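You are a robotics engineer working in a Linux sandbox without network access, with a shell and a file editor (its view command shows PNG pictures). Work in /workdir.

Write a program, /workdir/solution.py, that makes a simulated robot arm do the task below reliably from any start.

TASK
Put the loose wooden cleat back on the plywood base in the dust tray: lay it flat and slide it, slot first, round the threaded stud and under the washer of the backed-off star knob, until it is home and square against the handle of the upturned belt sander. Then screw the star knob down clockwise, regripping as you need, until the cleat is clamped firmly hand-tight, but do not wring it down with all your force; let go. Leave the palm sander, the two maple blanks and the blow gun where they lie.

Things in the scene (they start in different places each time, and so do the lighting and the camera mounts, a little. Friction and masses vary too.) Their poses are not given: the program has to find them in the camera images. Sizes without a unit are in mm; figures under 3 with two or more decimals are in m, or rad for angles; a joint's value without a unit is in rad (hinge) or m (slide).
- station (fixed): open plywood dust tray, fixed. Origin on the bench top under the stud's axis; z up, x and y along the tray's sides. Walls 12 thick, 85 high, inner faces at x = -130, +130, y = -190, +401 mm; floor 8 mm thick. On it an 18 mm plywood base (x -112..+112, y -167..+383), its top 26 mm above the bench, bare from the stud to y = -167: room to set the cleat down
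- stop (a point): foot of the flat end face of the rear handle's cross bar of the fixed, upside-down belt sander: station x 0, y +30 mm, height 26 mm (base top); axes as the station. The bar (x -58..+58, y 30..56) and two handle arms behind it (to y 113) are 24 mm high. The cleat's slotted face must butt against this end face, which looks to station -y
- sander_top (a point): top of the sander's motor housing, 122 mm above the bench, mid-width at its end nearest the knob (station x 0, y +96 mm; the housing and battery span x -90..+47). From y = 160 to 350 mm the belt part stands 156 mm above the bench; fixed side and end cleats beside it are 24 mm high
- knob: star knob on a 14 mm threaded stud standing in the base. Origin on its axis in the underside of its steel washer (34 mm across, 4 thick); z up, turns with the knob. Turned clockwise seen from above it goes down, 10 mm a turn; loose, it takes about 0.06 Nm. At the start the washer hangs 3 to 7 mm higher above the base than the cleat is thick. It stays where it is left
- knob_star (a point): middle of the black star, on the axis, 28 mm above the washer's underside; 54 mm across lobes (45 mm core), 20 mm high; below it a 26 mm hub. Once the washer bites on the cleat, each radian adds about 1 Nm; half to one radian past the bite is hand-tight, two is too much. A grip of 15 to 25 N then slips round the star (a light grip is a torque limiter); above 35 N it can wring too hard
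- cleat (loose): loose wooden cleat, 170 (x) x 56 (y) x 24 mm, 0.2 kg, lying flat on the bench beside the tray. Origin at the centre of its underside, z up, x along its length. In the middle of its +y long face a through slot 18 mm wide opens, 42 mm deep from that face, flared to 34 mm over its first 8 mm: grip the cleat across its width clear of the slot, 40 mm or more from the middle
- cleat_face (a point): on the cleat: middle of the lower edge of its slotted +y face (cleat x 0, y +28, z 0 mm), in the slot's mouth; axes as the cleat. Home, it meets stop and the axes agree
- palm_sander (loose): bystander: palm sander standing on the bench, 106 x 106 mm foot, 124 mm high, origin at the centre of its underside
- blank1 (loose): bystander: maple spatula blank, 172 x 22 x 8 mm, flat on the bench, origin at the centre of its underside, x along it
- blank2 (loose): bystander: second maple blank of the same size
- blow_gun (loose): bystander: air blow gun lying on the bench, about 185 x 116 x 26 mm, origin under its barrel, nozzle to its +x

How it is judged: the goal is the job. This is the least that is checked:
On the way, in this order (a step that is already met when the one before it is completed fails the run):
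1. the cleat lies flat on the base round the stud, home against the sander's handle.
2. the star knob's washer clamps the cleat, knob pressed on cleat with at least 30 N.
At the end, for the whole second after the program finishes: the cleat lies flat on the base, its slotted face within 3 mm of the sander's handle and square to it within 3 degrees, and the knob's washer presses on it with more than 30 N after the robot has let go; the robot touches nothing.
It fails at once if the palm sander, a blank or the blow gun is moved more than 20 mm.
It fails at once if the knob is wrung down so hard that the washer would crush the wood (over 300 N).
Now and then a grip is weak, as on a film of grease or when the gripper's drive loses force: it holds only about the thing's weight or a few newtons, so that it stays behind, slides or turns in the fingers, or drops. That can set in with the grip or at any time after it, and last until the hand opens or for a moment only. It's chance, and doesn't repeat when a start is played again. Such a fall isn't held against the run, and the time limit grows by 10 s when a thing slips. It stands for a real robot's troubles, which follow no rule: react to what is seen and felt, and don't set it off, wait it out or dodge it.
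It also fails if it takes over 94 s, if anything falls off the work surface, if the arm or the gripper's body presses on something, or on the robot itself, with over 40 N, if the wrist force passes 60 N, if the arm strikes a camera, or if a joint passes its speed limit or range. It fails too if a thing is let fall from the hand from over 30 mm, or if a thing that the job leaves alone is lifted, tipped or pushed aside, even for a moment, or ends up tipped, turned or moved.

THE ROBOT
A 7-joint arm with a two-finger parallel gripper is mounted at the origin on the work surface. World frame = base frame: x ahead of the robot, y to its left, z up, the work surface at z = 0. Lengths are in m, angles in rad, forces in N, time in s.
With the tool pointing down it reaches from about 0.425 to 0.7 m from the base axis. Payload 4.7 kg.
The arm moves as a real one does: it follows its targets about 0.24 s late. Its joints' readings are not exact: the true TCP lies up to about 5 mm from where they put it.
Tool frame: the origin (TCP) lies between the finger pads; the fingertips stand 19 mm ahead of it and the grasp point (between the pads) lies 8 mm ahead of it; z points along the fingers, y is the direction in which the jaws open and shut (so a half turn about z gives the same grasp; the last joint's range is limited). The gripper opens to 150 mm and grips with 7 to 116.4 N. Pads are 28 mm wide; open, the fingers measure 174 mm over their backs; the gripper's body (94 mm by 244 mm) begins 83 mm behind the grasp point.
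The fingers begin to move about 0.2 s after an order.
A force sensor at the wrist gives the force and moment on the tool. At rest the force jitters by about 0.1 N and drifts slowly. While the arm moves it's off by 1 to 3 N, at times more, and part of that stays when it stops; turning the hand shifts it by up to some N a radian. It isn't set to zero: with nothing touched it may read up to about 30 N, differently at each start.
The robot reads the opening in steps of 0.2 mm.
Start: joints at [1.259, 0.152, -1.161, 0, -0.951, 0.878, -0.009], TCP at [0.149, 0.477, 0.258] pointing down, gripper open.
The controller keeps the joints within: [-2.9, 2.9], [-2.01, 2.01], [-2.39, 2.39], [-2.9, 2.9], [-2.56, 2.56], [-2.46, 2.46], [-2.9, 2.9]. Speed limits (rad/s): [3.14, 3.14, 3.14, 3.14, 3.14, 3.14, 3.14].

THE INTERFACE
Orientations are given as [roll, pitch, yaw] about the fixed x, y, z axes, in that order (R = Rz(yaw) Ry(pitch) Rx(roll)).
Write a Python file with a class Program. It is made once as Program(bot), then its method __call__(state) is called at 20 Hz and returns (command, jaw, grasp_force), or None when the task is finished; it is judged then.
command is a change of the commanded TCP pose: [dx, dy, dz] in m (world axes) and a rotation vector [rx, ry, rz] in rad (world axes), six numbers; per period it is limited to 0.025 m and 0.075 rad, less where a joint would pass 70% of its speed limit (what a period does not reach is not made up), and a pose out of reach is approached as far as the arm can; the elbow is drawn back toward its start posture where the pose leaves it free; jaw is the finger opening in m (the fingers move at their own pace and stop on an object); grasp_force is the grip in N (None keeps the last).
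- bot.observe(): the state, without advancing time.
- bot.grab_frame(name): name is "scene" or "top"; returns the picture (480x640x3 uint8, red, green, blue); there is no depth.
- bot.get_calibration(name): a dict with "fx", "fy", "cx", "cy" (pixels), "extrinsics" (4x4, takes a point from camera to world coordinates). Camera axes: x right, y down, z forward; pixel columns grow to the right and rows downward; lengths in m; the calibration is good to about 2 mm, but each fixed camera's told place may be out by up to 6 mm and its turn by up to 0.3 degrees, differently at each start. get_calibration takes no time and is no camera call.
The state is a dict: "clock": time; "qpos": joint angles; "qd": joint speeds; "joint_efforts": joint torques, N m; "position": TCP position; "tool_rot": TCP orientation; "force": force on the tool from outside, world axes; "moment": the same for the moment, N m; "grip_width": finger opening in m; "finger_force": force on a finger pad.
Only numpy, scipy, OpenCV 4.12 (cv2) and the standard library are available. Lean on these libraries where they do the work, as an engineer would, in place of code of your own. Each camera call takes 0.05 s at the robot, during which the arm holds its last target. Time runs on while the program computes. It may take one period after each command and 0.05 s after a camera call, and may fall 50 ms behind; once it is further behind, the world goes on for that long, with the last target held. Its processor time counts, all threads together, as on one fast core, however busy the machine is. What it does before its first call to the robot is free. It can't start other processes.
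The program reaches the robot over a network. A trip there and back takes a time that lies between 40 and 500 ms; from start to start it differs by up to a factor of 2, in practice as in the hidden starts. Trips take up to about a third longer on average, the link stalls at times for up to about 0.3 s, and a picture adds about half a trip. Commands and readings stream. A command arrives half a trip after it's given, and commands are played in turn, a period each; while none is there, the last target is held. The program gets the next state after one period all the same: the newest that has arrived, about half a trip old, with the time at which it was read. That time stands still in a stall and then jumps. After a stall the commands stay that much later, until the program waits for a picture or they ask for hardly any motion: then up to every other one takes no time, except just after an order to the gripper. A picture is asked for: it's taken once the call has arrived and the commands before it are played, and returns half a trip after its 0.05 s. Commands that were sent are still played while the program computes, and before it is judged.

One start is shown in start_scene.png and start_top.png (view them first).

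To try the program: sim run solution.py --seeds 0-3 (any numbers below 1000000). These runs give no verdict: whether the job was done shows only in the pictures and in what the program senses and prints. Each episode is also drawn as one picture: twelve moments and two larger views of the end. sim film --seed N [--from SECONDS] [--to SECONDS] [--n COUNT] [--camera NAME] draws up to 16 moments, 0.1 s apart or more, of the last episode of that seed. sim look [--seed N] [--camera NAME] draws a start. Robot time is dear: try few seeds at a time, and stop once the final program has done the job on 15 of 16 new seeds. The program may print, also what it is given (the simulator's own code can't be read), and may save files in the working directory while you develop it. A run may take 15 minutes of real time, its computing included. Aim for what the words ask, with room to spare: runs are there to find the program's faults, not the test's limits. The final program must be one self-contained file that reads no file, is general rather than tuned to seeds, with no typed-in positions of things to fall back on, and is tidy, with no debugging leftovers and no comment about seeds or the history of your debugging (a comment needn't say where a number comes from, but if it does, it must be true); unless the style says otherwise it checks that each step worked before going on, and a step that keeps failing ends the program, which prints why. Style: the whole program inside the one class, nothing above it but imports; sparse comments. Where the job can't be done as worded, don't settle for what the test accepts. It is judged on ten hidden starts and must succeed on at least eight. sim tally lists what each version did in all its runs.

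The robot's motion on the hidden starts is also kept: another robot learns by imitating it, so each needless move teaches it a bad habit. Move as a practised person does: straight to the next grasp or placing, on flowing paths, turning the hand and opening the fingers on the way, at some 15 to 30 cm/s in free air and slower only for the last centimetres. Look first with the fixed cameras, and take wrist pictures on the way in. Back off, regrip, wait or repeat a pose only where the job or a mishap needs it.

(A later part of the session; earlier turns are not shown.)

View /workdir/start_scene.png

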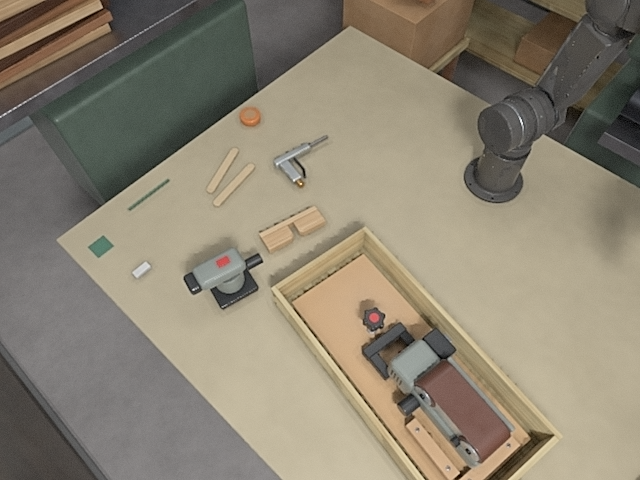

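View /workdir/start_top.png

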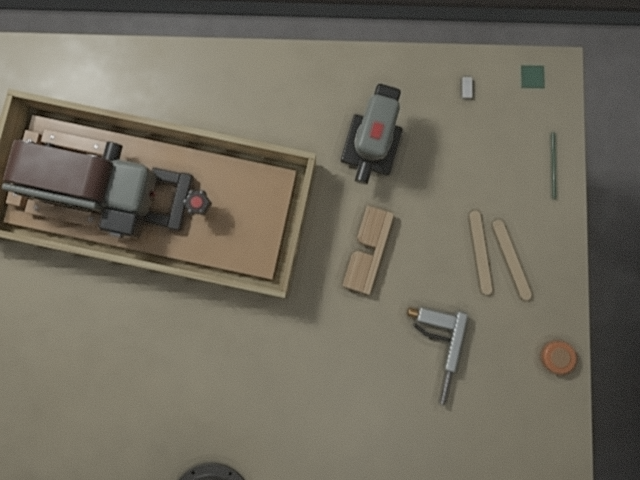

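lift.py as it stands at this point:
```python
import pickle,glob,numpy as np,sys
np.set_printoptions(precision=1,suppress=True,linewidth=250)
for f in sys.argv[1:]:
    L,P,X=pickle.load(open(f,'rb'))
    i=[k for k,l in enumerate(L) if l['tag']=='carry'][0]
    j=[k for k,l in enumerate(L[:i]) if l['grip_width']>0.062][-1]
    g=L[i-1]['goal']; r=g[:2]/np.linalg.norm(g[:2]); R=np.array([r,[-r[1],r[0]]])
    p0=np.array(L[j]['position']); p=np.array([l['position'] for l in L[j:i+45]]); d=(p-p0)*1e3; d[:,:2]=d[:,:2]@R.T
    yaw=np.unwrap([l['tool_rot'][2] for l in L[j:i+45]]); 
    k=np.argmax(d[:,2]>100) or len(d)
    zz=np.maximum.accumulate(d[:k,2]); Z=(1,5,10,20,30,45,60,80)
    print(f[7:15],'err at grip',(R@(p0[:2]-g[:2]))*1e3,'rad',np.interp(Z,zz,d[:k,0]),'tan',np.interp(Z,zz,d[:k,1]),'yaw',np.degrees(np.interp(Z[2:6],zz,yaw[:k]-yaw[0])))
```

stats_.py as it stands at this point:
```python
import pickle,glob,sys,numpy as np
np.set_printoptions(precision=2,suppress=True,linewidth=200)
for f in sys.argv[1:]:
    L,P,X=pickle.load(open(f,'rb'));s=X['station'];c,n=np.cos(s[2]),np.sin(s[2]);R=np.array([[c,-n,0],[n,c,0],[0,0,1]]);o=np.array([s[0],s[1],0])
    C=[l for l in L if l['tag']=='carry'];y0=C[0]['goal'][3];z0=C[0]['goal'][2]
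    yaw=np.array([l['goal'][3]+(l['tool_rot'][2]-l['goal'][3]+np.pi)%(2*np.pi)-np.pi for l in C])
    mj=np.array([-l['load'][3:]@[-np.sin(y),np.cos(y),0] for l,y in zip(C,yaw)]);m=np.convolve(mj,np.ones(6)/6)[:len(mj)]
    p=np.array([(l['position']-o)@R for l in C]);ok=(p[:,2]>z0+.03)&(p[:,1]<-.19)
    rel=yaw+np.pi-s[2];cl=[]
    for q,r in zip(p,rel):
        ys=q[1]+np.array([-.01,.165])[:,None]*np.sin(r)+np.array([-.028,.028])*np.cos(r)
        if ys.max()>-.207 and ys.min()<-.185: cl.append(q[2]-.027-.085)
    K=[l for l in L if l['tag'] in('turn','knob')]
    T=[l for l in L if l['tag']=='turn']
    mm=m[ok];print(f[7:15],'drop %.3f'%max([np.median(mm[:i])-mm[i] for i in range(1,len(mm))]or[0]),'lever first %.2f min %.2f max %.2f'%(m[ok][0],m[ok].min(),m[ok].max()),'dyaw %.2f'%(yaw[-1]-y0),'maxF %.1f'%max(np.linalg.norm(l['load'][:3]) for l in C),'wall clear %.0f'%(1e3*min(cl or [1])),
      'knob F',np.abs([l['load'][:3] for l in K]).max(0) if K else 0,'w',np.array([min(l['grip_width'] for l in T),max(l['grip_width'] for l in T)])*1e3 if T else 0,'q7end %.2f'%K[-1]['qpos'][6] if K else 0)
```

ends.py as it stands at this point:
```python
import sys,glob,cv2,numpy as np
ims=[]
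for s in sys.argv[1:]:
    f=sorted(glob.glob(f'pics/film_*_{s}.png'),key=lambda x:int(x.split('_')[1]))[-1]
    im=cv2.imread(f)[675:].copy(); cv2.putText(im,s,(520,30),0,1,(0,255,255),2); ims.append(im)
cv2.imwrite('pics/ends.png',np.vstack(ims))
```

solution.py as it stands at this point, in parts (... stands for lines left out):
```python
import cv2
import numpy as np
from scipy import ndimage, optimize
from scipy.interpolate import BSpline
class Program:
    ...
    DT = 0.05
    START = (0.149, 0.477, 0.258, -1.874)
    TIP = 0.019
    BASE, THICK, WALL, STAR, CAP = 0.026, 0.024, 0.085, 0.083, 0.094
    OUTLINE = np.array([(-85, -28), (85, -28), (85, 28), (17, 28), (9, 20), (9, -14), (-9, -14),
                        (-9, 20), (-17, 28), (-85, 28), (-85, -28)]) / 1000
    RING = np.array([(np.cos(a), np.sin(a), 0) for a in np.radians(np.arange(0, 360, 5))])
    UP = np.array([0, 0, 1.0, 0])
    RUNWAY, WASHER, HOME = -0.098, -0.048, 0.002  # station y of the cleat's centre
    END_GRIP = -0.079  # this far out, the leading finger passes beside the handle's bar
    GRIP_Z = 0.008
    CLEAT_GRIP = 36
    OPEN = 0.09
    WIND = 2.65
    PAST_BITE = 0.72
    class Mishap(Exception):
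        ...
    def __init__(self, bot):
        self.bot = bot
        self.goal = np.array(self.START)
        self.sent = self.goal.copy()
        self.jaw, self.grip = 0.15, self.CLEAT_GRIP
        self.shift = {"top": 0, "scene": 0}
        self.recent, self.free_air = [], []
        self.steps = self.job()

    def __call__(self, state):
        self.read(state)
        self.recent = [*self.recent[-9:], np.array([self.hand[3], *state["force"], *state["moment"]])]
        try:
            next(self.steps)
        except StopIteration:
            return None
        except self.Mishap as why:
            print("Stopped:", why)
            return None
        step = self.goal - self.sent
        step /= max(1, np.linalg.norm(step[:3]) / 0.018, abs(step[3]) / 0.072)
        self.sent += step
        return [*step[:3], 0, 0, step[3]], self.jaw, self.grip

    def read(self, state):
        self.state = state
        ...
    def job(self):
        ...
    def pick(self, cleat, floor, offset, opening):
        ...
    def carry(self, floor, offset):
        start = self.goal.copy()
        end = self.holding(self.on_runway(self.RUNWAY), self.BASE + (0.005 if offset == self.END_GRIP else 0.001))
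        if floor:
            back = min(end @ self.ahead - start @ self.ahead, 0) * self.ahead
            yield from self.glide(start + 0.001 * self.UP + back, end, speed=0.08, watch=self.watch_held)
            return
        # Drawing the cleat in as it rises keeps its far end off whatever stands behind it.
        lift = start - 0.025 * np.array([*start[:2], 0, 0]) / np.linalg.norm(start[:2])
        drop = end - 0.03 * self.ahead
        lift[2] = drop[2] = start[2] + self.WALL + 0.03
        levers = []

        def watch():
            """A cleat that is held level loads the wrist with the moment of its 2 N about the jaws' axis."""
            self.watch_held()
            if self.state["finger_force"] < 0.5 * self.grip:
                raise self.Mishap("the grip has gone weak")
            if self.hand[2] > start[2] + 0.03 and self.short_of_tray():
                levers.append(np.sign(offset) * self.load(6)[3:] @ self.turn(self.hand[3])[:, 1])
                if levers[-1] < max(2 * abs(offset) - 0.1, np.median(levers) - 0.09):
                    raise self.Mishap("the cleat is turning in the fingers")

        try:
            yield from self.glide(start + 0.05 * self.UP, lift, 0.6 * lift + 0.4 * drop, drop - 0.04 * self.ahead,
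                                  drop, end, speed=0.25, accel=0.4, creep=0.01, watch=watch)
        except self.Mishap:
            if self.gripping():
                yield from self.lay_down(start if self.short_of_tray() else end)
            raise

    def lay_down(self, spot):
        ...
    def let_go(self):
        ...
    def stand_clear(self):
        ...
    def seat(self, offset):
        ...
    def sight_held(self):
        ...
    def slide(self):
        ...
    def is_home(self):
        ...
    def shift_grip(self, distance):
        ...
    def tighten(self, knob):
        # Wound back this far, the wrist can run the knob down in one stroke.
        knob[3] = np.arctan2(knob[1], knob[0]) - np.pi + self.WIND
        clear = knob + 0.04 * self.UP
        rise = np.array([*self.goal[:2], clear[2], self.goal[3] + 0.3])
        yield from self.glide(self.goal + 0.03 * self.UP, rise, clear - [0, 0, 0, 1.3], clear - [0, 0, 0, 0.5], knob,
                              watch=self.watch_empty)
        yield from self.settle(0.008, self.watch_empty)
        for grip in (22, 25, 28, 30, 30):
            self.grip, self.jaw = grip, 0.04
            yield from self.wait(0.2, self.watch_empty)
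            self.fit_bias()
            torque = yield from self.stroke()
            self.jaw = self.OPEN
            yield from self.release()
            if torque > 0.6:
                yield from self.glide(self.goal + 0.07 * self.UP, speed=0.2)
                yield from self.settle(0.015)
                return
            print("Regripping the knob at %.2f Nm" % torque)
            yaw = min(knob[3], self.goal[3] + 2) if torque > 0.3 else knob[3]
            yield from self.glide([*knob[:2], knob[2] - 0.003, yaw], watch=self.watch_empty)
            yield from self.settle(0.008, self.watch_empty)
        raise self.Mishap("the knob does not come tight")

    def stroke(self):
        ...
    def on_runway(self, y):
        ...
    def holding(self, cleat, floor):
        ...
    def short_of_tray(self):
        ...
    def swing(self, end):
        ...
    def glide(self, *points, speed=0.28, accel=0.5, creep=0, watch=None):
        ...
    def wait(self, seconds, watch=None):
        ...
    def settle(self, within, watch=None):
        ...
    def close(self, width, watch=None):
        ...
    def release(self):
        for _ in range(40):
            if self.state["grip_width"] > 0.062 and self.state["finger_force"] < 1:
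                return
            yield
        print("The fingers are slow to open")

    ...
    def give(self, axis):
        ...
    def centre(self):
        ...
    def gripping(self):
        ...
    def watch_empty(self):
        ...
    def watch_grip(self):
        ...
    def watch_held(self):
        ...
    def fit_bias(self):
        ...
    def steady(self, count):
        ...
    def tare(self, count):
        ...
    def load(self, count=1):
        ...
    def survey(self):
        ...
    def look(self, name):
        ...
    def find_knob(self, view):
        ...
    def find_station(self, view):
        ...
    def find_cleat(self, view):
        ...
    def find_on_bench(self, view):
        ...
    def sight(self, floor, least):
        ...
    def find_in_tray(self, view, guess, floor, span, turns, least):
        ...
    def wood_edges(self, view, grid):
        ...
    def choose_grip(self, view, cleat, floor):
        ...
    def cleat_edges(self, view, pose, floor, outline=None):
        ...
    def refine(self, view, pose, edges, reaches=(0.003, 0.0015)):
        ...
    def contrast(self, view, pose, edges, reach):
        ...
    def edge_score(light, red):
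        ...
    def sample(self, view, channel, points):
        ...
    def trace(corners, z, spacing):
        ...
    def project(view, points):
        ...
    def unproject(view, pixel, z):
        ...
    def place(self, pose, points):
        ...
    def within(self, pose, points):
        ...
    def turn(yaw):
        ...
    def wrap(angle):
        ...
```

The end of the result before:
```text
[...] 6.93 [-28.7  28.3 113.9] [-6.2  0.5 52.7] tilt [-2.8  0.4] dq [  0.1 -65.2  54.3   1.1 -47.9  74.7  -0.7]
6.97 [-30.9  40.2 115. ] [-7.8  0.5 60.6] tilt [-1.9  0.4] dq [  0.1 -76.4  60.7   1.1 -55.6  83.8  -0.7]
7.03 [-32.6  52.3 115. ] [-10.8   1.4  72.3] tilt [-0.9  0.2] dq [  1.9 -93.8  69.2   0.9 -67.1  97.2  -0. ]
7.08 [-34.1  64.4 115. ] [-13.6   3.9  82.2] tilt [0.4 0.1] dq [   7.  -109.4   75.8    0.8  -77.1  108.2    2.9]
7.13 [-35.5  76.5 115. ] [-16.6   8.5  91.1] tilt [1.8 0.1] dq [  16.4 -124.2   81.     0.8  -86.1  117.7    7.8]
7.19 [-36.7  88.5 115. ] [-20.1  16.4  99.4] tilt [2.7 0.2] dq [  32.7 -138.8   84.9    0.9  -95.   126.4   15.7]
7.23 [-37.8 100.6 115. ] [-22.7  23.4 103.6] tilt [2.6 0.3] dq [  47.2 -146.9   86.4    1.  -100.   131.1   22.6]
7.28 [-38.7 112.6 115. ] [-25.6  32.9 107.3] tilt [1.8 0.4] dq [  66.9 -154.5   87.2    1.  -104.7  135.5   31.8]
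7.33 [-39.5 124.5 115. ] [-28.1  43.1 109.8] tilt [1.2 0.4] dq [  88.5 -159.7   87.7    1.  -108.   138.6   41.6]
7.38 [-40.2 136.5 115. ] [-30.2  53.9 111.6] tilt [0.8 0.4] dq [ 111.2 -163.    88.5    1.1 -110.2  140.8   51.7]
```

```bash
cd /workdir && (cat solution.py; cat <<'E'

import pickle
Base = Program
class Program(Base):
    def __init__(s, bot):
        Base.__init__(s, bot); s.log=[]; s.tag=None; s.tilt=s.tsent=0; s.axis=np.zeros(3)
    def __call__(s, st):
        r = Base.__call__(s, st)
        s.log.append(dict(st, goal=s.sent.copy(), tag=s.tag))
        if r is None: pickle.dump(s.log, open('data/lift.pkl','wb')); return None
        c=np.array(r[0]); c[3:]+=s.axis*(s.tilt-s.tsent); s.tsent=s.tilt
        return c, r[1], r[2]
    def job(s):
        b=1.45; out=np.array([np.cos(b),np.sin(b),0,0]); s.axis=np.array([out[1],-out[0],0])
        V=[(0,0),(6,0),(10,0),(14,0),(4,10),(7,18),(0,18)]
        for rad in (0.48,0.57):
          for k,(a,t) in enumerate(V):
            p=rad*out+[0,0,.045,b-np.pi]
            s.tag=None
            yield from s.glide(p+.1*s.UP); yield from s.glide(p,accel=.45); yield from s.settle(.005); yield from s.wait(.7)
            s.tag=(rad,a,t); v=z=0
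            while z<.11:
                v=min(v+.02,.25 if z>=.01 else .035); z+=v*.05
                w=np.interp(z,[0,.01,.022,.045],[0,1,1,0])
                s.goal=p+z*s.UP+out*a*1e-3*w; s.tilt=t*1e-3*w
                yield
            yield from s.wait(.5)
E
) > exp.py; sim run exp.py --seeds 0
cat > lift2.py <<'E'
import pickle,numpy as np
from scipy.spatial.transform import Rotation as Rot
np.set_printoptions(precision=1,suppress=True,linewidth=250)
L=pickle.load(open('data/lift.pkl','rb')); b=1.45; r=np.array([np.cos(b),np.sin(b),0])
for tag in dict.fromkeys(l['tag'] for l in L if l['tag']):
    C=[l for l in L if l['tag']==tag]; p=np.array([l['position'] for l in C]); d=(p-p[0])*1e3
    t=np.array([Rot.from_euler('xyz',l['tool_rot']).as_matrix()[:,2]@r for l in C])*1e3
    k=d[:,2]<30; Z=(1,3,6,10,15,20,30,45,60); zz=np.maximum.accumulate(d[:,2])
    print(tag,'range %.1f %.1f'%((d@r)[k].min(),(d@r)[k].max()),np.interp(Z,zz,d@r),'tilt %.0f %.0f'%(t[k].min(),t[k].max()),'zmin %.1f'%d[:,2].min())
E
python3 lift2.py
```

```text
seed 0: ran (54.65 s)
  peaks (forces smoothed over 0.04 s; joint_speed as a share of its limit): {'wrist_N': 3.43, 'joint_speed': 0.15}
seed 0 drawn, picture: /workdir/pics/film_67_0.png
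1 run
(0.48, 0, 0) range -4.1 0.2 [-3.3 -4.1 -3.6 -2.7 -1.9 -1.5 -0.9 -0.4 -0. ] tilt -10 1 zmin -0.1
(0.48, 6, 0) range -2.0 6.4 [-2.  -1.6  1.8  5.8  4.8  3.4  2.4  1.6  1.2] tilt -12 2 zmin -0.5
(0.48, 10, 0) range -1.5 11.4 [-1.   0.9  5.1  9.5 10.   6.7  4.3  2.7  1.9] tilt -12 7 zmin -1.4
(0.48, 14, 0) range -1.4 14.6 [-0.2  3.5  8.6 13.1 13.9 10.   6.3  3.8  2.4] tilt -14 6 zmin -1.9
(0.48, 4, 10) range -1.0 1.7 [-0.9 -1.  -0.3  0.8  1.5  1.5  1.1  1.2  0.6] tilt -3 4 zmin -0.0
(0.48, 7, 18) range -0.0 5.8 [0.1 0.6 1.7 3.6 5.3 5.8 4.9 3.3 2. ] tilt 0 15 zmin -0.0
(0.48, 0, 18) range -3.9 0.8 [-1.  -0.3  0.8  0.1 -3.9 -3.3 -2.1 -0.3  0.2] tilt -1 16 zmin -0.6
(0.57, 0, 0) range -4.8 0.1 [-4.8 -4.8 -4.1 -2.9 -1.8 -1.5 -0.9  0.3 -0.8] tilt -12 1 zmin -0.3
(0.57, 6, 0) range -1.0 6.4 [-0.8  0.2  2.4  5.2  5.1  3.1  1.9  1.6  1.2] tilt -8 2 zmin -0.9
(0.57, 10, 0) range -1.1 11.6 [-0.6  1.2  4.9  8.8 11.1  6.6  3.1  1.7  1.3] tilt -12 6 zmin -1.8
(0.57, 14, 0) range -1.1 14.4 [ 1.5  5.   9.9 13.3 14.3  9.8  4.9  2.1  1.4] tilt -12 6 zmin -2.3
(0.57, 4, 10) range -0.6 2.3 [-0.6 -0.2  0.5  1.5  2.2  2.2  1.5  0.9  0.8] tilt -2 5 zmin -0.1
(0.57, 7, 18) range -0.0 6.7 [0.6 1.4 3.  4.9 6.3 6.6 5.  2.5 1.8] tilt 0 17 zmin -0.0
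(0.57, 0, 18) range -5.5 1.2 [-0.7 -0.1  0.7  0.8 -3.  -5.4 -3.8 -0.6  0.8] tilt -2 17 zmin -1.1
```

```bash
cd /workdir && cp solution.py v18.py && python3 - <<'E'
s=open('solution.py').read()
def r(a,b):
    global s
    assert s.count(a)==1,a
    s=s.replace(a,b)
r("""        self.sent = self.goal.copy()
""","""        self.sent = self.goal.copy()
        self.lean = self.sent_lean = np.zeros(3)
""")
r("""        self.sent += step
        return [*step[:3], 0, 0, step[3]], self.jaw, self.grip
""","""        self.sent += step
        # A lean swings the hand about a point 0.4 m above it and lasts only while it is asked for.
        lean, self.sent_lean, self.lean = self.lean - self.sent_lean, self.lean, np.zeros(3)
        return [*(step[:3] + 0.4 * lean), lean[1], -lean[0], step[3]], self.jaw, self.grip
""")
r("""        lift = start - 0.025 * np.array([*start[:2], 0, 0]) / np.linalg.norm(start[:2])
""","""        outward = np.array([*start[:2], 0, 0]) / np.linalg.norm(start[:2])
        lift = start - 0.025 * outward
""")
r('''            """A cleat that is held level loads the wrist with the moment of its 2 N about the jaws' axis."""
            self.watch_held()
''','''            # Shoulder and elbow start late, which would swing the cleat toward the robot as it lifts off.
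            if self.short_of_tray():
                self.lean = outward[:3] * np.interp(self.goal[2] - start[2], [0, 0.008, 0.018, 0.04], [0, 0.014, 0.014, 0])
            self.watch_held()
''')
r("""            if self.hand[2] > start[2] + 0.03 and self.short_of_tray():
""","""            if self.hand[2] > start[2] + 0.03 and self.short_of_tray():
                # A cleat that is held level loads the wrist with the moment of its 2 N about the jaws' axis.
""")
r("""            if self.short_of_tray():
                self.lean = outward[:3] * np.interp(self.goal[2] - start[2], [0, 0.008, 0.018, 0.04], [0, 0.014, 0.014, 0])
""","""            if not levers:
                self.lean = 0.014 * outward[:3] * np.interp(self.goal[2] - start[2], [0, 0.008, 0.018, 0.04], [0, 1, 1, 0])
""")
open('solution.py','w').write(s)
E
sed -n 98,135p solution.py
```

```text
        self.fit_bias()
        yield from self.close(0.056)

    def carry(self, floor, offset):
        start = self.goal.copy()
        end = self.holding(self.on_runway(self.RUNWAY), self.BASE + (0.005 if offset == self.END_GRIP else 0.001))
        if floor:
            back = min(end @ self.ahead - start @ self.ahead, 0) * self.ahead
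            yield from self.glide(start + 0.001 * self.UP + back, end, speed=0.08, watch=self.watch_held)
            return
        # Drawing the cleat in as it rises keeps its far end off whatever stands behind it.
        outward = np.array([*start[:2], 0, 0]) / np.linalg.norm(start[:2])
        lift = start - 0.025 * outward
        drop = end - 0.03 * self.ahead
        lift[2] = drop[2] = start[2] + self.WALL + 0.03
        levers = []

        def watch():
            # Shoulder and elbow start late, which would swing the cleat toward the robot as it lifts off.
            if not levers:
                self.lean = 0.014 * outward[:3] * np.interp(self.goal[2] - start[2], [0, 0.008, 0.018, 0.04], [0, 1, 1, 0])
            self.watch_held()
            if self.state["finger_force"] < 0.5 * self.grip:
                raise self.Mishap("the grip has gone weak")
            if self.hand[2] > start[2] + 0.03 and self.short_of_tray():
                # A cleat that is held level loads the wrist with the moment of its 2 N about the jaws' axis.
                levers.append(np.sign(offset) * self.load(6)[3:] @ self.turn(self.hand[3])[:, 1])
                if levers[-1] < max(2 * abs(offset) - 0.1, np.median(levers) - 0.09):
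                    raise self.Mishap("the cleat is turning in the fingers")

        try:
            yield from self.glide(start + 0.05 * self.UP, lift, 0.6 * lift + 0.4 * drop, drop - 0.04 * self.ahead,
                                  drop, end, speed=0.25, accel=0.4, creep=0.01, watch=watch)
        except self.Mishap:
            if self.gripping():
                yield from self.lay_down(start if self.short_of_tray() else end)
            raise
```

```bash
cd /workdir && python3 - <<'E'
s=open('solution.py').read()
a=s[s.index("            if not levers:"):s.index("            self.watch_held()\n            if self.state[\"finger_force\"] < 0.5")]
s=s.replace(a,"""            gone = np.linalg.norm((self.goal - start)[:3])
            self.lean = outward[:3] * np.interp(gone, [0, 0.008, 0.018, 0.04], [0, 0.014, 0.014, 0])
""")
s=s.replace("""        # Drawing the cleat in as it rises keeps its far end off whatever stands behind it.
        outward = np.array([*start[:2], 0, 0]) / np.linalg.norm(start[:2])
""","""        outward = np.array([*start[:2], 0, 0]) / np.linalg.norm(start[:2])
        # Drawing the cleat in as it rises keeps its far end off whatever stands behind it.
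""")
open('solution.py','w').write(s)
E
awk 'length>120' solution.py; cat solution.py devtail.py > dev.py; sim run dev.py --seeds 108,111,115 | tee /tmp/o.txt; python3 lift.py $(grep -o 'data/r_.*pkl' /tmp/o.txt); python3 stats_.py $(grep -o 'data/r_.*pkl' /tmp/o.txt); sim tally | tail -2
```

```text
seed 108: ran (27.02 s, 0.49 s of it while the program computed)
  peaks (forces smoothed over 0.04 s; joint_speed as a share of its limit): {'wrist_N': 21.53, 'joint_speed': 0.45}
  printed:
    held [-0.9  4.4  0.5] short 1.0
    peak 1.08 q7 1.29
    done at 23.7667
    FINAL [0.8 3.3] -0.7
    data/r_20235664.pkl
seed 111: ran (25.53 s, 0.34 s of it while the program computed)
  peaks (forces smoothed over 0.04 s; joint_speed as a share of its limit): {'wrist_N': 17.55, 'joint_speed': 0.44}
  printed:
    held [-2.6  3.6 -0.2] short 0.0
    peak 1.07 q7 1.80
    done at 22.3
    FINAL [-0.5  2.4] -0.8
    data/r_20234154.pkl
seed 115: ran (16.67 s, 0.56 s of it while the program computed)
  peaks (forces smoothed over 0.04 s; joint_speed as a share of its limit): {'wrist_N': 19.82, 'joint_speed': 0.17}
  printed:
    held [-0.5  4.4 -0.8] short -0.3
    MISHAP the open hand has run into something
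    FINAL none
    data/r_20222862.pkl
seed 108 drawn, picture: /workdir/pics/film_70_108.png
seed 111 drawn, picture: /workdir/pics/film_70_111.png
seed 115 drawn, picture: /workdir/pics/film_70_115.png
3 run
20235664 err at grip [ 0.1 -0.8] rad [ -0.3  -0.7  -0.4   0.5  -0.3  -3.2  -6.7 -12.8] tan [1.  1.3 1.4 1.4 1.4 1.5 1.5 4.6] yaw [0.1 0.1 0.1 0.1]
20234154 err at grip [0.1 0.1] rad [  0.2  -0.1  -0.1   0.2  -0.6  -3.4  -6.9 -13. ] tan [0.  0.  0.  0.  0.  0.  0.1 2.6] yaw [0. 0. 0. 0.]
20222862 err at grip [0.1 0.1] rad [ -0.4  -0.3   0.3   0.9  -0.2  -3.   -6.5 -12.7] tan [0.1 0.1 0.1 0.1 0.1 0.1 0.2 3.4] yaw [0. 0. 0. 0.]
20235664 drop 0.044 lever first 0.13 min 0.11 max 0.26 dyaw -0.43 maxF 4.0 wall clear 34 knob F [ 5.17  9.89 13.66] w [52.85 90.05] q7end 1.27
20234154 drop 0.044 lever first 0.22 min 0.19 max 0.31 dyaw -0.38 maxF 6.6 wall clear 35 knob F [ 4.23  9.86 14.47] w [52.08 90.05] q7end 1.77
20222862 drop 0.033 lever first 0.04 min 0.03 max 0.16 dyaw 0.23 maxF 4.9 wall clear 33 knob F 0 w 0 0
version 21, dev.py: 3 runs, on seeds 108,111,115; peak wrist force 22 N, highest fall 0 mm, largest shift of a thing to be left alone 1 mm
The program as it stands hasn't run.
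```

```bash
cd /workdir && cat show.py; python3 show.py data/r_20222862.pkl 13.3 16.7 1; sim film --seed 115 --from 14 --to 16.6 --n 6 --camera scene
```

```text
import pickle,sys,numpy as np
L,P,X=pickle.load(open(sys.argv[1],'rb'))
a,b,k=[float(x) for x in sys.argv[2:5]]
f=lambda v,p=1,w=6:' '.join('%*.*f'%(w,p,x) for x in v)
s=X['station'];c,n=np.cos(s[2]),np.sin(s[2]);R=np.array([[c,-n,0],[n,c,0],[0,0,1]]);o=np.array([s[0],s[1],0])
for l in [l for l in L if a<=l['clock']<=b][::int(k)]:
    r=l['tool_rot'];g=l['goal'];y=g[3]+(r[2]-g[3]+np.pi)%(2*np.pi)-np.pi;j=np.array([-np.sin(y),np.cos(y),0])
    print('%5.2f %-6s'%(l['clock'],l['tag']),f((l['position']-o)@R*1e3),'%5.2f'%y,'|',f((g[:3]-l['position'])@R*1e3,1,5),'%5.2f'%(g[3]-y),'| F',f(l['load'][:3]@R,1,5),'| Mj,z',f([-l['load'][3:]@j,l['load'][5]],2,5),'| %.0f %.1f %.0f q7 %.2f'%(l['jaw']*1e3,l['grip_width']*1e3,l['finger_force'],l['qpos'][6]))
13.32 slide   -79.4   -3.9   53.5 -3.03 |  -0.1  10.8   0.5 -0.00 | F   0.1  -0.3  -1.4 | Mj,z  0.10 -0.01 | 40 55.8 36 q7 -0.02
13.36 slide   -79.4   -2.3   53.5 -3.03 |  -0.1  10.2   0.5 -0.00 | F  -0.2  -0.1  -1.9 | Mj,z  0.11  0.00 | 40 55.8 36 q7 -0.01
13.42 slide   -79.4   -0.2   53.5 -3.03 |  -0.1   9.1   0.5 -0.00 | F  -0.6   0.7  -1.1 | Mj,z  0.11 -0.00 | 40 55.8 36 q7 -0.01
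13.47 slide   -79.4    1.3   53.5 -3.03 |  -0.0   8.6   0.5 -0.00 | F  -0.5   0.4  -1.0 | Mj,z  0.10 -0.01 | 40 55.8 36 q7 -0.01
13.52 slide   -79.4    2.8   53.5 -3.03 |  -0.0   8.1   0.5 -0.00 | F  -0.3  -0.1  -0.8 | Mj,z  0.11 -0.00 | 40 55.8 36 q7 -0.00
13.57 slide   -79.4    4.0   53.5 -3.03 |  -0.0   7.9   0.5 -0.00 | F  -0.3   0.1  -1.4 | Mj,z  0.11 -0.01 | 40 55.8 36 q7 -0.00
13.62 slide   -79.5    5.2   53.5 -3.03 |  -0.0   7.7   0.5 -0.00 | F  -0.2   0.3  -1.4 | Mj,z  0.11  0.00 | 40 55.8 36 q7 0.00
13.62 slide   -79.5    5.4   53.5 -3.03 |   0.0   8.5   0.5 -0.00 | F  -0.3  -0.0  -1.4 | Mj,z  0.12 -0.01 | 40 55.8 36 q7 0.00
13.71 slide   -79.5    6.6   53.5 -3.03 |   0.1   8.3   0.5  0.00 | F  -0.4  -2.3  -1.3 | Mj,z  0.14 -0.02 | 40 55.8 36 q7 0.01
13.77 slide   -79.6    6.6   53.5 -3.03 |   0.1   9.3   0.5  0.01 | F  -0.3  -0.2  -1.5 | Mj,z  0.16 -0.03 | 40 55.8 36 q7 0.01
13.81 slide   -79.5    6.2   53.5 -3.03 |   0.0  10.7   0.5  0.01 | F  -0.1  -0.5  -1.8 | Mj,z  0.10 -0.01 | 40 55.8 36 q7 0.01
13.87 slide   -79.5    6.0   53.5 -3.04 |   0.0  12.0   0.5  0.01 | F  -0.5   0.4  -1.3 | Mj,z  0.11 -0.00 | 40 55.8 36 q7 0.01
13.92 slide   -79.5    6.7   53.5 -3.04 |   0.1  12.2   0.5  0.01 | F  -0.1   0.6   0.1 | Mj,z  0.05 -0.08 | 40 55.8 36 q7 0.01
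13.97 slide   -79.5    6.7   53.5 -3.03 |   0.1  13.2   0.5  0.01 | F  -0.2  -2.4  -1.6 | Mj,z  0.13 -0.04 | 40 55.8 36 q7 0.02
14.02 slide   -79.5    6.7   53.6 -3.03 |   0.0  -1.0   0.4  0.00 | F  -0.1  -7.1  -1.0 | Mj,z  0.13 -0.12 | 40 55.8 36 q7 0.02
14.06 home    -79.5    6.9   53.6 -3.03 |   0.1  -1.1   0.4  0.01 | F  -0.4 -10.9  -0.2 | Mj,z  0.13 -0.26 | 90 55.8 36 q7 0.02
14.11 home    -79.6    7.0   53.6 -3.04 |   0.1  -1.3   0.4  0.01 | F  -0.7 -16.6  -0.3 | Mj,z  0.18 -0.39 | 90 55.8 36 q7 0.02
14.17 home    -79.6    7.2   53.6 -3.04 |   0.2  -1.4   0.4  0.01 | F  -1.1 -19.9   0.1 | Mj,z  0.21 -0.46 | 90 55.8 36 q7 0.03
14.22 home    -79.6    7.2   53.6 -3.04 |   0.2  -1.4   0.4  0.01 | F  -1.4 -19.9   0.5 | Mj,z  0.24 -0.45 | 90 55.8 36 q7 0.03
14.22 home    -79.6    7.2   53.6 -3.04 |   0.2  -1.4   0.4  0.01 | F  -1.4 -19.9   0.5 | Mj,z  0.24 -0.45 | 90 55.8 36 q7 0.03
14.22 home    -79.6    7.2   53.6 -3.04 |   0.2  -1.4   0.4  0.01 | F  -1.4 -19.9   0.5 | Mj,z  0.24 -0.45 | 90 55.8 36 q7 0.03
14.22 home    -79.6    7.2   53.6 -3.04 |   0.2  -1.4   0.4  0.01 | F  -1.4 -19.9   0.5 | Mj,z  0.24 -0.45 | 90 55.8 36 q7 0.03
14.40 home    -79.4    7.4   53.6 -3.03 |  -0.1  -1.6   0.4 -0.00 | F  -0.1  -1.8  -0.3 | Mj,z  0.04  0.01 | 90 58.3 0 q7 0.01
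14.46 wind    -79.1   11.1   53.7 -3.03 |  -0.4  -5.4   1.6 -0.00 | F   0.2   2.7  -0.3 | Mj,z -0.02 -0.02 | 90 67.7 0 q7 0.01
14.88 wind    -79.3    8.5   53.2 -3.03 |  -0.1  -2.8   2.0 -0.00 | F  -0.1   0.4   0.2 | Mj,z  0.00 -0.00 | 90 90.1 0 q7 0.00
picture: /workdir/pics/part_25_115.png
```

```bash
cd /workdir && python3 - <<'E'
s=open('solution.py').read()
a=s[s.index("        yield from self.glide(self.goal + 0.03 * self.UP, rise,"):s.index('        raise self.Mishap("the knob does not come tight")')]
s=s.replace(a,'''        path = [self.goal + 0.03 * self.UP, rise, clear - [0, 0, 0, 1.3], clear - [0, 0, 0, 0.5], knob]
        for grip in (22, 25, 28, 30, 30):
            try:
                yield from self.glide(*path, watch=self.watch_empty)
                yield from self.settle(0.008, self.watch_empty)
                self.grip, self.jaw = grip, 0.04
                yield from self.wait(0.2, self.watch_empty)
                self.fit_bias()
                torque = yield from self.stroke()
            except self.Mishap as why:
                print("Mishap:", why)
                self.goal, self.jaw = self.hand.copy(), self.OPEN
                yield from self.release()
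                yield from self.glide([*self.goal[:2], clear[2], self.goal[3]])
                path = [clear, clear, knob]
                continue
            self.jaw = self.OPEN
            yield from self.release()
            if torque > 0.6:
                yield from self.glide(self.goal + 0.07 * self.UP, speed=0.2)
                yield from self.settle(0.015)
                return
            print("Regripping the knob at %.2f Nm" % torque)
            yaw = min(knob[3], self.goal[3] + 2) if torque > 0.3 else knob[3]
            path = [[*knob[:2], knob[2] - 0.003, yaw]]
''')
a='''self.state["finger_force"] < 1:
                return
'''
assert s.count(a)==1
s=s.replace(a,'''self.state["finger_force"] < 1:
                del self.recent[:-1]
                return
''')
open('solution.py','w').write(s)
E
cat solution.py devtail.py > dev.py
(cat dev.py; cat <<'E'
def _we(s):
    if s.tag=='wind' and s.hand[2]>.1 and not hasattr(s,'once'):
        s.once=1; raise s.Mishap('injected bump')
    Base.watch_empty(s)
Program.watch_empty=_we
E
) > inj_e.py; sim run inj_e.py --seeds 115; sim tally | tail -2
```

```text
seed 115: ran (28.57 s, 0.26 s of it while the program computed)
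  peaks (forces smoothed over 0.04 s; joint_speed as a share of its limit): {'wrist_N': 21.93, 'joint_speed': 0.45}
  printed:
    held [-0.6  4.6 -0.9] short -0.3
    Mishap: injected bump
    peak 1.05 q7 1.91
    done at 25.3583
    FINAL [1.  2.4] -0.8
    data/r_20302997.pkl
seed 115 drawn, picture: /workdir/pics/film_71_115.png
1 run
version 22, inj_e.py: 1 runs, on seeds 115; peak wrist force 22 N, highest fall 0 mm, largest shift of a thing to be left alone 1 mm
The program as it stands hasn't run.
```

```bash
cd /workdir && awk 'length>120' solution.py; sim run solution.py --seeds 200-207 | grep -v drawn; sim tally | tail -1; python3 ends.py $(seq 200 207); python3 -c "
import cv2,numpy as np
im=cv2.imread('pics/ends.png'); T=[im[i*450:(i+1)*450] for i in range(8)]
T=[np.hstack([t[40:400,:560],t[130:450,720:1150][np.linspace(0,319,360).astype(int)]]) for t in T]
cv2.imwrite('pics/ends.png',np.vstack([np.hstack(T[i:i+2]) for i in range(0,8,2)]))"
```

View /workdir/pics/ends.png

```text
seed 200: ran (23.67 s, 0.42 s of it while the program computed)
  peaks (forces smoothed over 0.04 s; joint_speed as a share of its limit): {'wrist_N': 17.64, 'joint_speed': 0.45}
seed 201: ran (32.96 s, 1.24 s of it while the program computed)
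  peaks (forces smoothed over 0.04 s; joint_speed as a share of its limit): {'wrist_N': 21.65, 'joint_speed': 0.44}
  printed:
    Mishap: the grip has gone weak
seed 202: ran (22.6 s, 0.28 s of it while the program computed)
  peaks (forces smoothed over 0.04 s; joint_speed as a share of its limit): {'wrist_N': 22.38, 'joint_speed': 0.45}
seed 203: ran (23.79 s, 0.36 s of it while the program computed)
  peaks (forces smoothed over 0.04 s; joint_speed as a share of its limit): {'wrist_N': 22.85, 'joint_speed': 0.45}
seed 204: ran (26.21 s, 1.51 s of it while the program computed)
  peaks (forces smoothed over 0.04 s; joint_speed as a share of its limit): {'wrist_N': 18.41, 'joint_speed': 0.45}
  printed:
    Mishap: the open hand has run into something
seed 205: ran (22.97 s, 0.44 s of it while the program computed)
  peaks (forces smoothed over 0.04 s; joint_speed as a share of its limit): {'wrist_N': 16.5, 'joint_speed': 0.45}
seed 206: ran (27.58 s, 0.32 s of it while the program computed)
  peaks (forces smoothed over 0.04 s; joint_speed as a share of its limit): {'wrist_N': 23.33, 'joint_speed': 0.45}
  printed:
    The cleat is not home, 2 mm short by touch
seed 207: ran (22.47 s, 0.29 s of it while the program computed)
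  peaks (forces smoothed over 0.04 s; joint_speed as a share of its limit): {'wrist_N': 15.59, 'joint_speed': 0.45}
8 run
version 23, solution.py as it stands: 8 runs, on seeds 200-207; peak wrist force 23 N, highest fall 0 mm, largest shift of a thing to be left alone 0 mm
```

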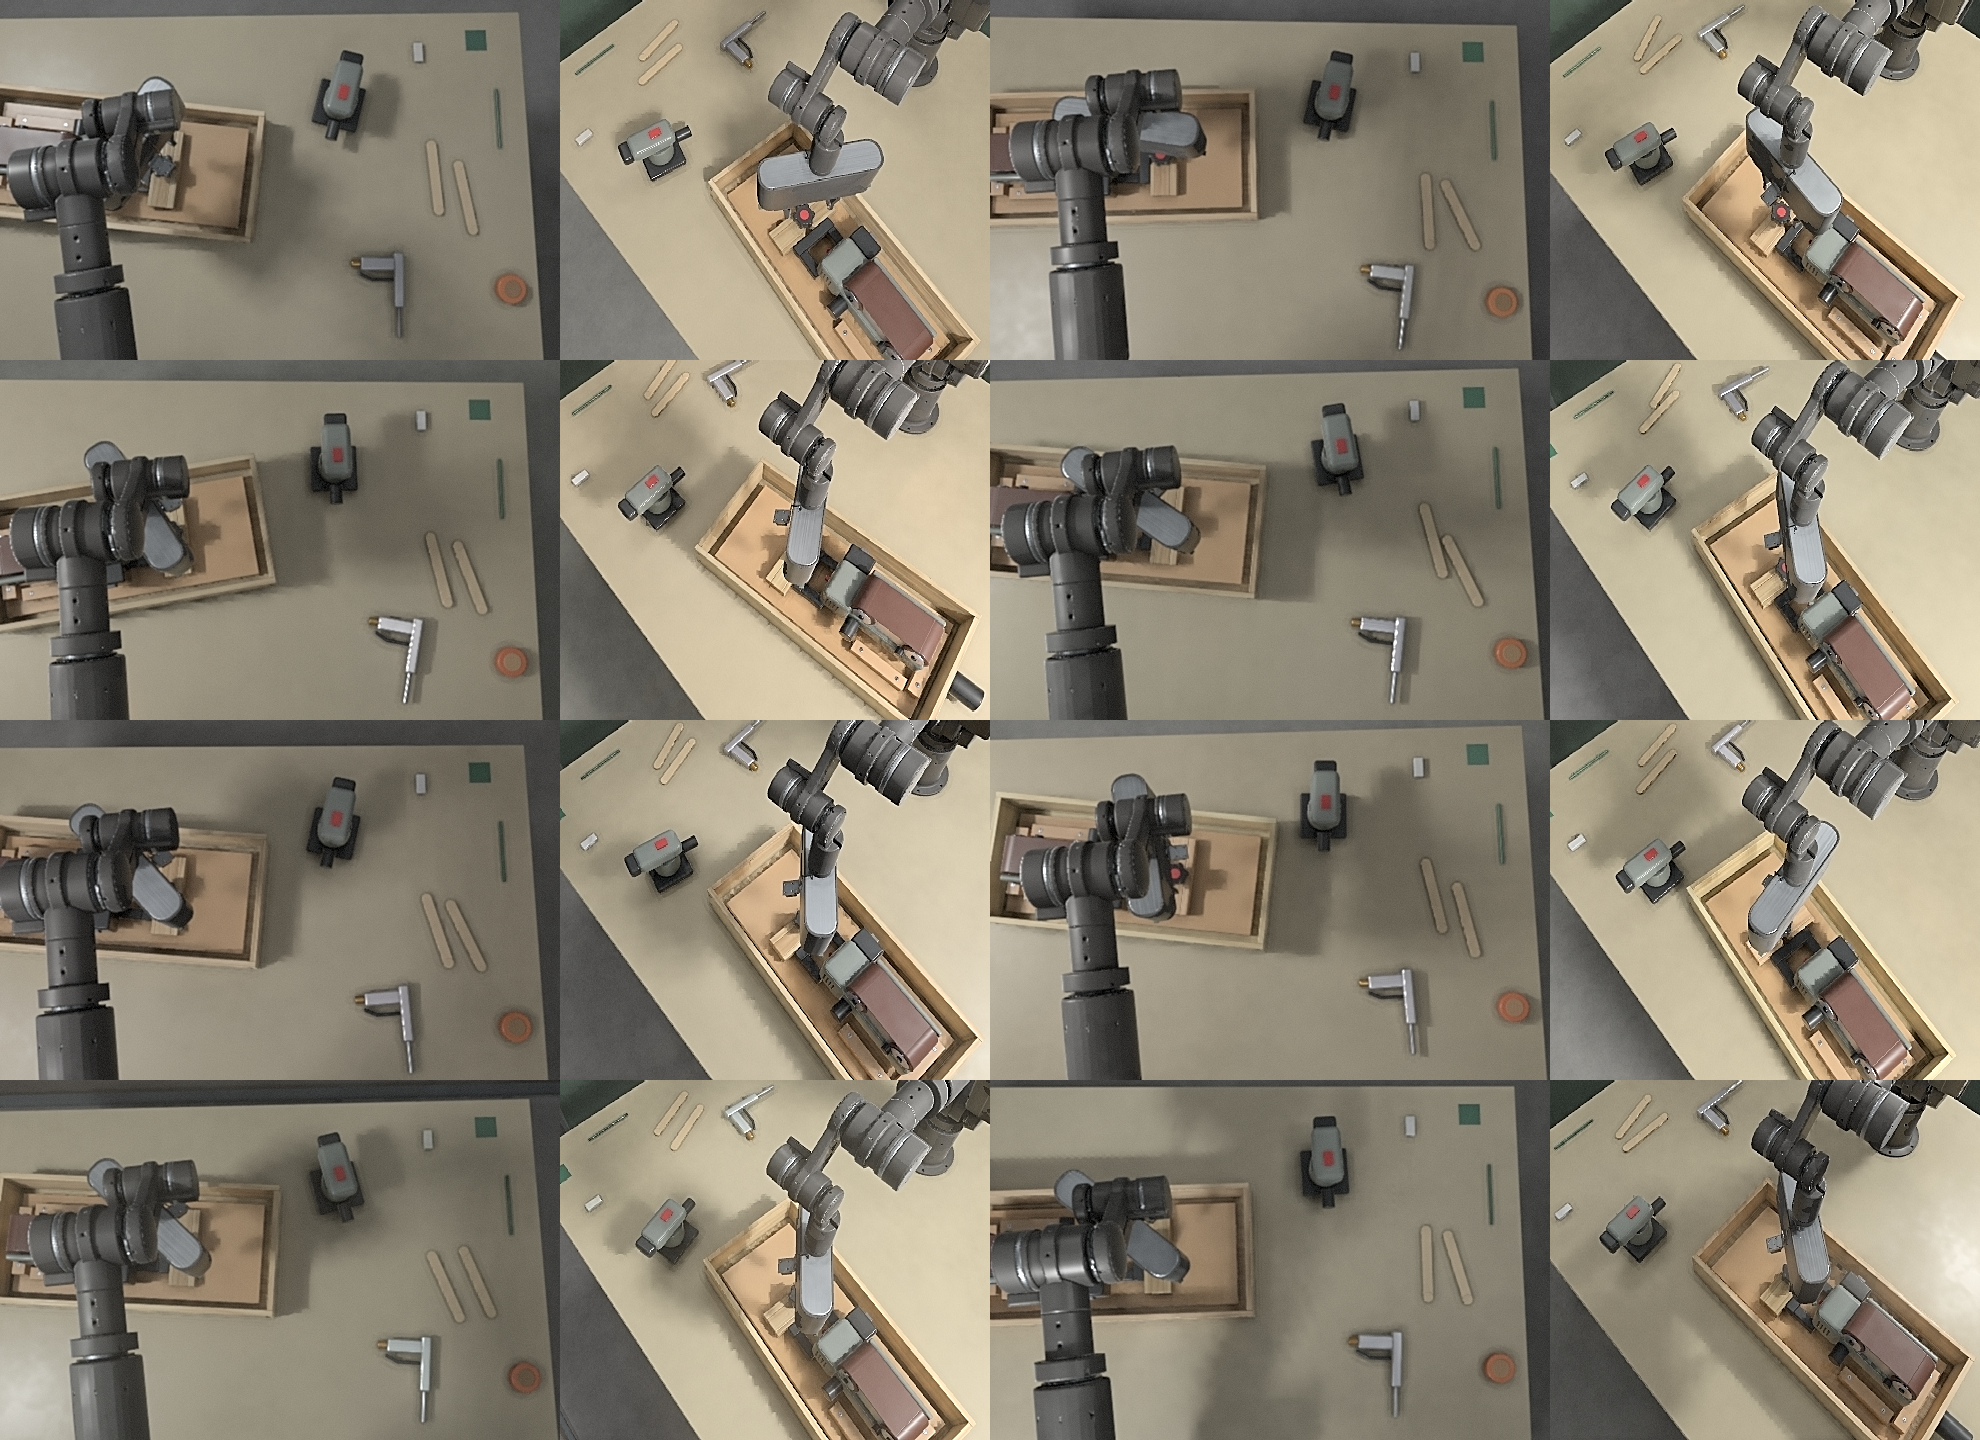

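```bash
cd /workdir && sim film --seed 204 --from 1 --to 10 --n 12 --camera scene; sim film --seed 206 --from 12 --to 16 --n 4 --camera scene; python3 - <<'E'
import pickle,glob,numpy as np
np.set_printoptions(precision=1,suppress=True,linewidth=250)
for f in sorted(glob.glob('data/r_*.pkl')):
    L=pickle.load(open(f,'rb'))[0]
    C=[l for l in L if l['tag'] in('pick','start')][:130]
    F=np.array([l['force'] for l in C]); d=F[4:]-F[:-4]; k=np.linalg.norm(d,axis=1).argmax()
    print(f[7:15],'max %.1f'%np.linalg.norm(d[k]),d[k],'z %.2f'%C[k+4]['position'][2],'maxdz %.1f'%d[:,2].max())
E
```

```text
picture: /workdir/pics/part_26_204.png
picture: /workdir/pics/part_27_206.png
17847744 max 5.1 [-3.3 -1.  -3.7] z 0.05 maxdz 2.8
18071367 max 5.4 [ 2.1  3.4 -3.6] z 0.11 maxdz 2.5
18073541 max 5.5 [ 1.1 -5.1  1.5] z 0.17 maxdz 3.5
18073604 max 16.8 [10.4 13.2  0.4] z 0.11 maxdz 4.7
18075444 max 7.0 [-1.6  2.  -6.5] z 0.12 maxdz 2.9
18620114 max 6.3 [-2.2  2.  -5.6] z 0.11 maxdz 2.9
18620239 max 8.0 [-5.1 -5.9 -1.9] z 0.09 maxdz 2.5
18621002 max 9.2 [-5.5 -7.4  0. ] z 0.09 maxdz 2.7
18659333 max 6.6 [ 2.2  6.1 -1.1] z 0.11 maxdz 3.4
18835812 max 4.4 [-3.1 -2.3 -2.1] z 0.15 maxdz 3.3
18839617 max 18.3 [ 4.9 17.4  2.4] z 0.21 maxdz 2.7
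18840159 max 6.2 [ 5.5 -2.8 -0.2] z 0.26 maxdz 3.7
18846703 max 9.4 [ 8.8  0.  -3.3] z 0.25 maxdz 2.8
18871541 max 8.6 [-5.6  6.5  0.3] z 0.24 maxdz 2.4
18871811 max 4.3 [-0.1 -2.4 -3.5] z 0.14 maxdz 3.3
19045237 max 4.7 [-3.6 -3.   0.3] z 0.18 maxdz 4.1
19237382 max 6.0 [-3.2 -5.   1.3] z 0.16 maxdz 2.9
19248559 max 4.8 [ 0.3  4.5 -1.7] z 0.20 maxdz 4.5
19249903 max 13.3 [  4.9 -12.3  -1.6] z 0.22 maxdz 3.7
19498534 max 9.0 [5.9 6.5 1.6] z 0.11 maxdz 3.7
19500555 max 3.9 [-3.8  0.3 -0.6] z 0.26 maxdz 3.2
19501231 max 15.4 [ 7.1 13.6 -1. ] z 0.11 maxdz 2.4
19504194 max 14.4 [ -9.3 -10.9   1.3] z 0.16 maxdz 3.0
19647262 max 5.7 [ 4.2 -3.8 -0.4] z 0.24 maxdz 3.6
19919862 max 17.9 [-10.4 -14.5  -1.7] z 0.16 maxdz 3.8
20222862 max 6.7 [ 4.   4.  -3.6] z 0.14 maxdz 3.7
20234154 max 5.2 [-0.8  0.6 -5.1] z 0.12 maxdz 3.6
20235664 max 7.6 [ 3.6  6.6 -1.3] z 0.14 maxdz 3.7
20302997 max 4.9 [-3.7 -2.1 -2.4] z 0.13 maxdz 3.1
```

View /workdir/pics/part_26_204.png

View /workdir/pics/part_27_206.png

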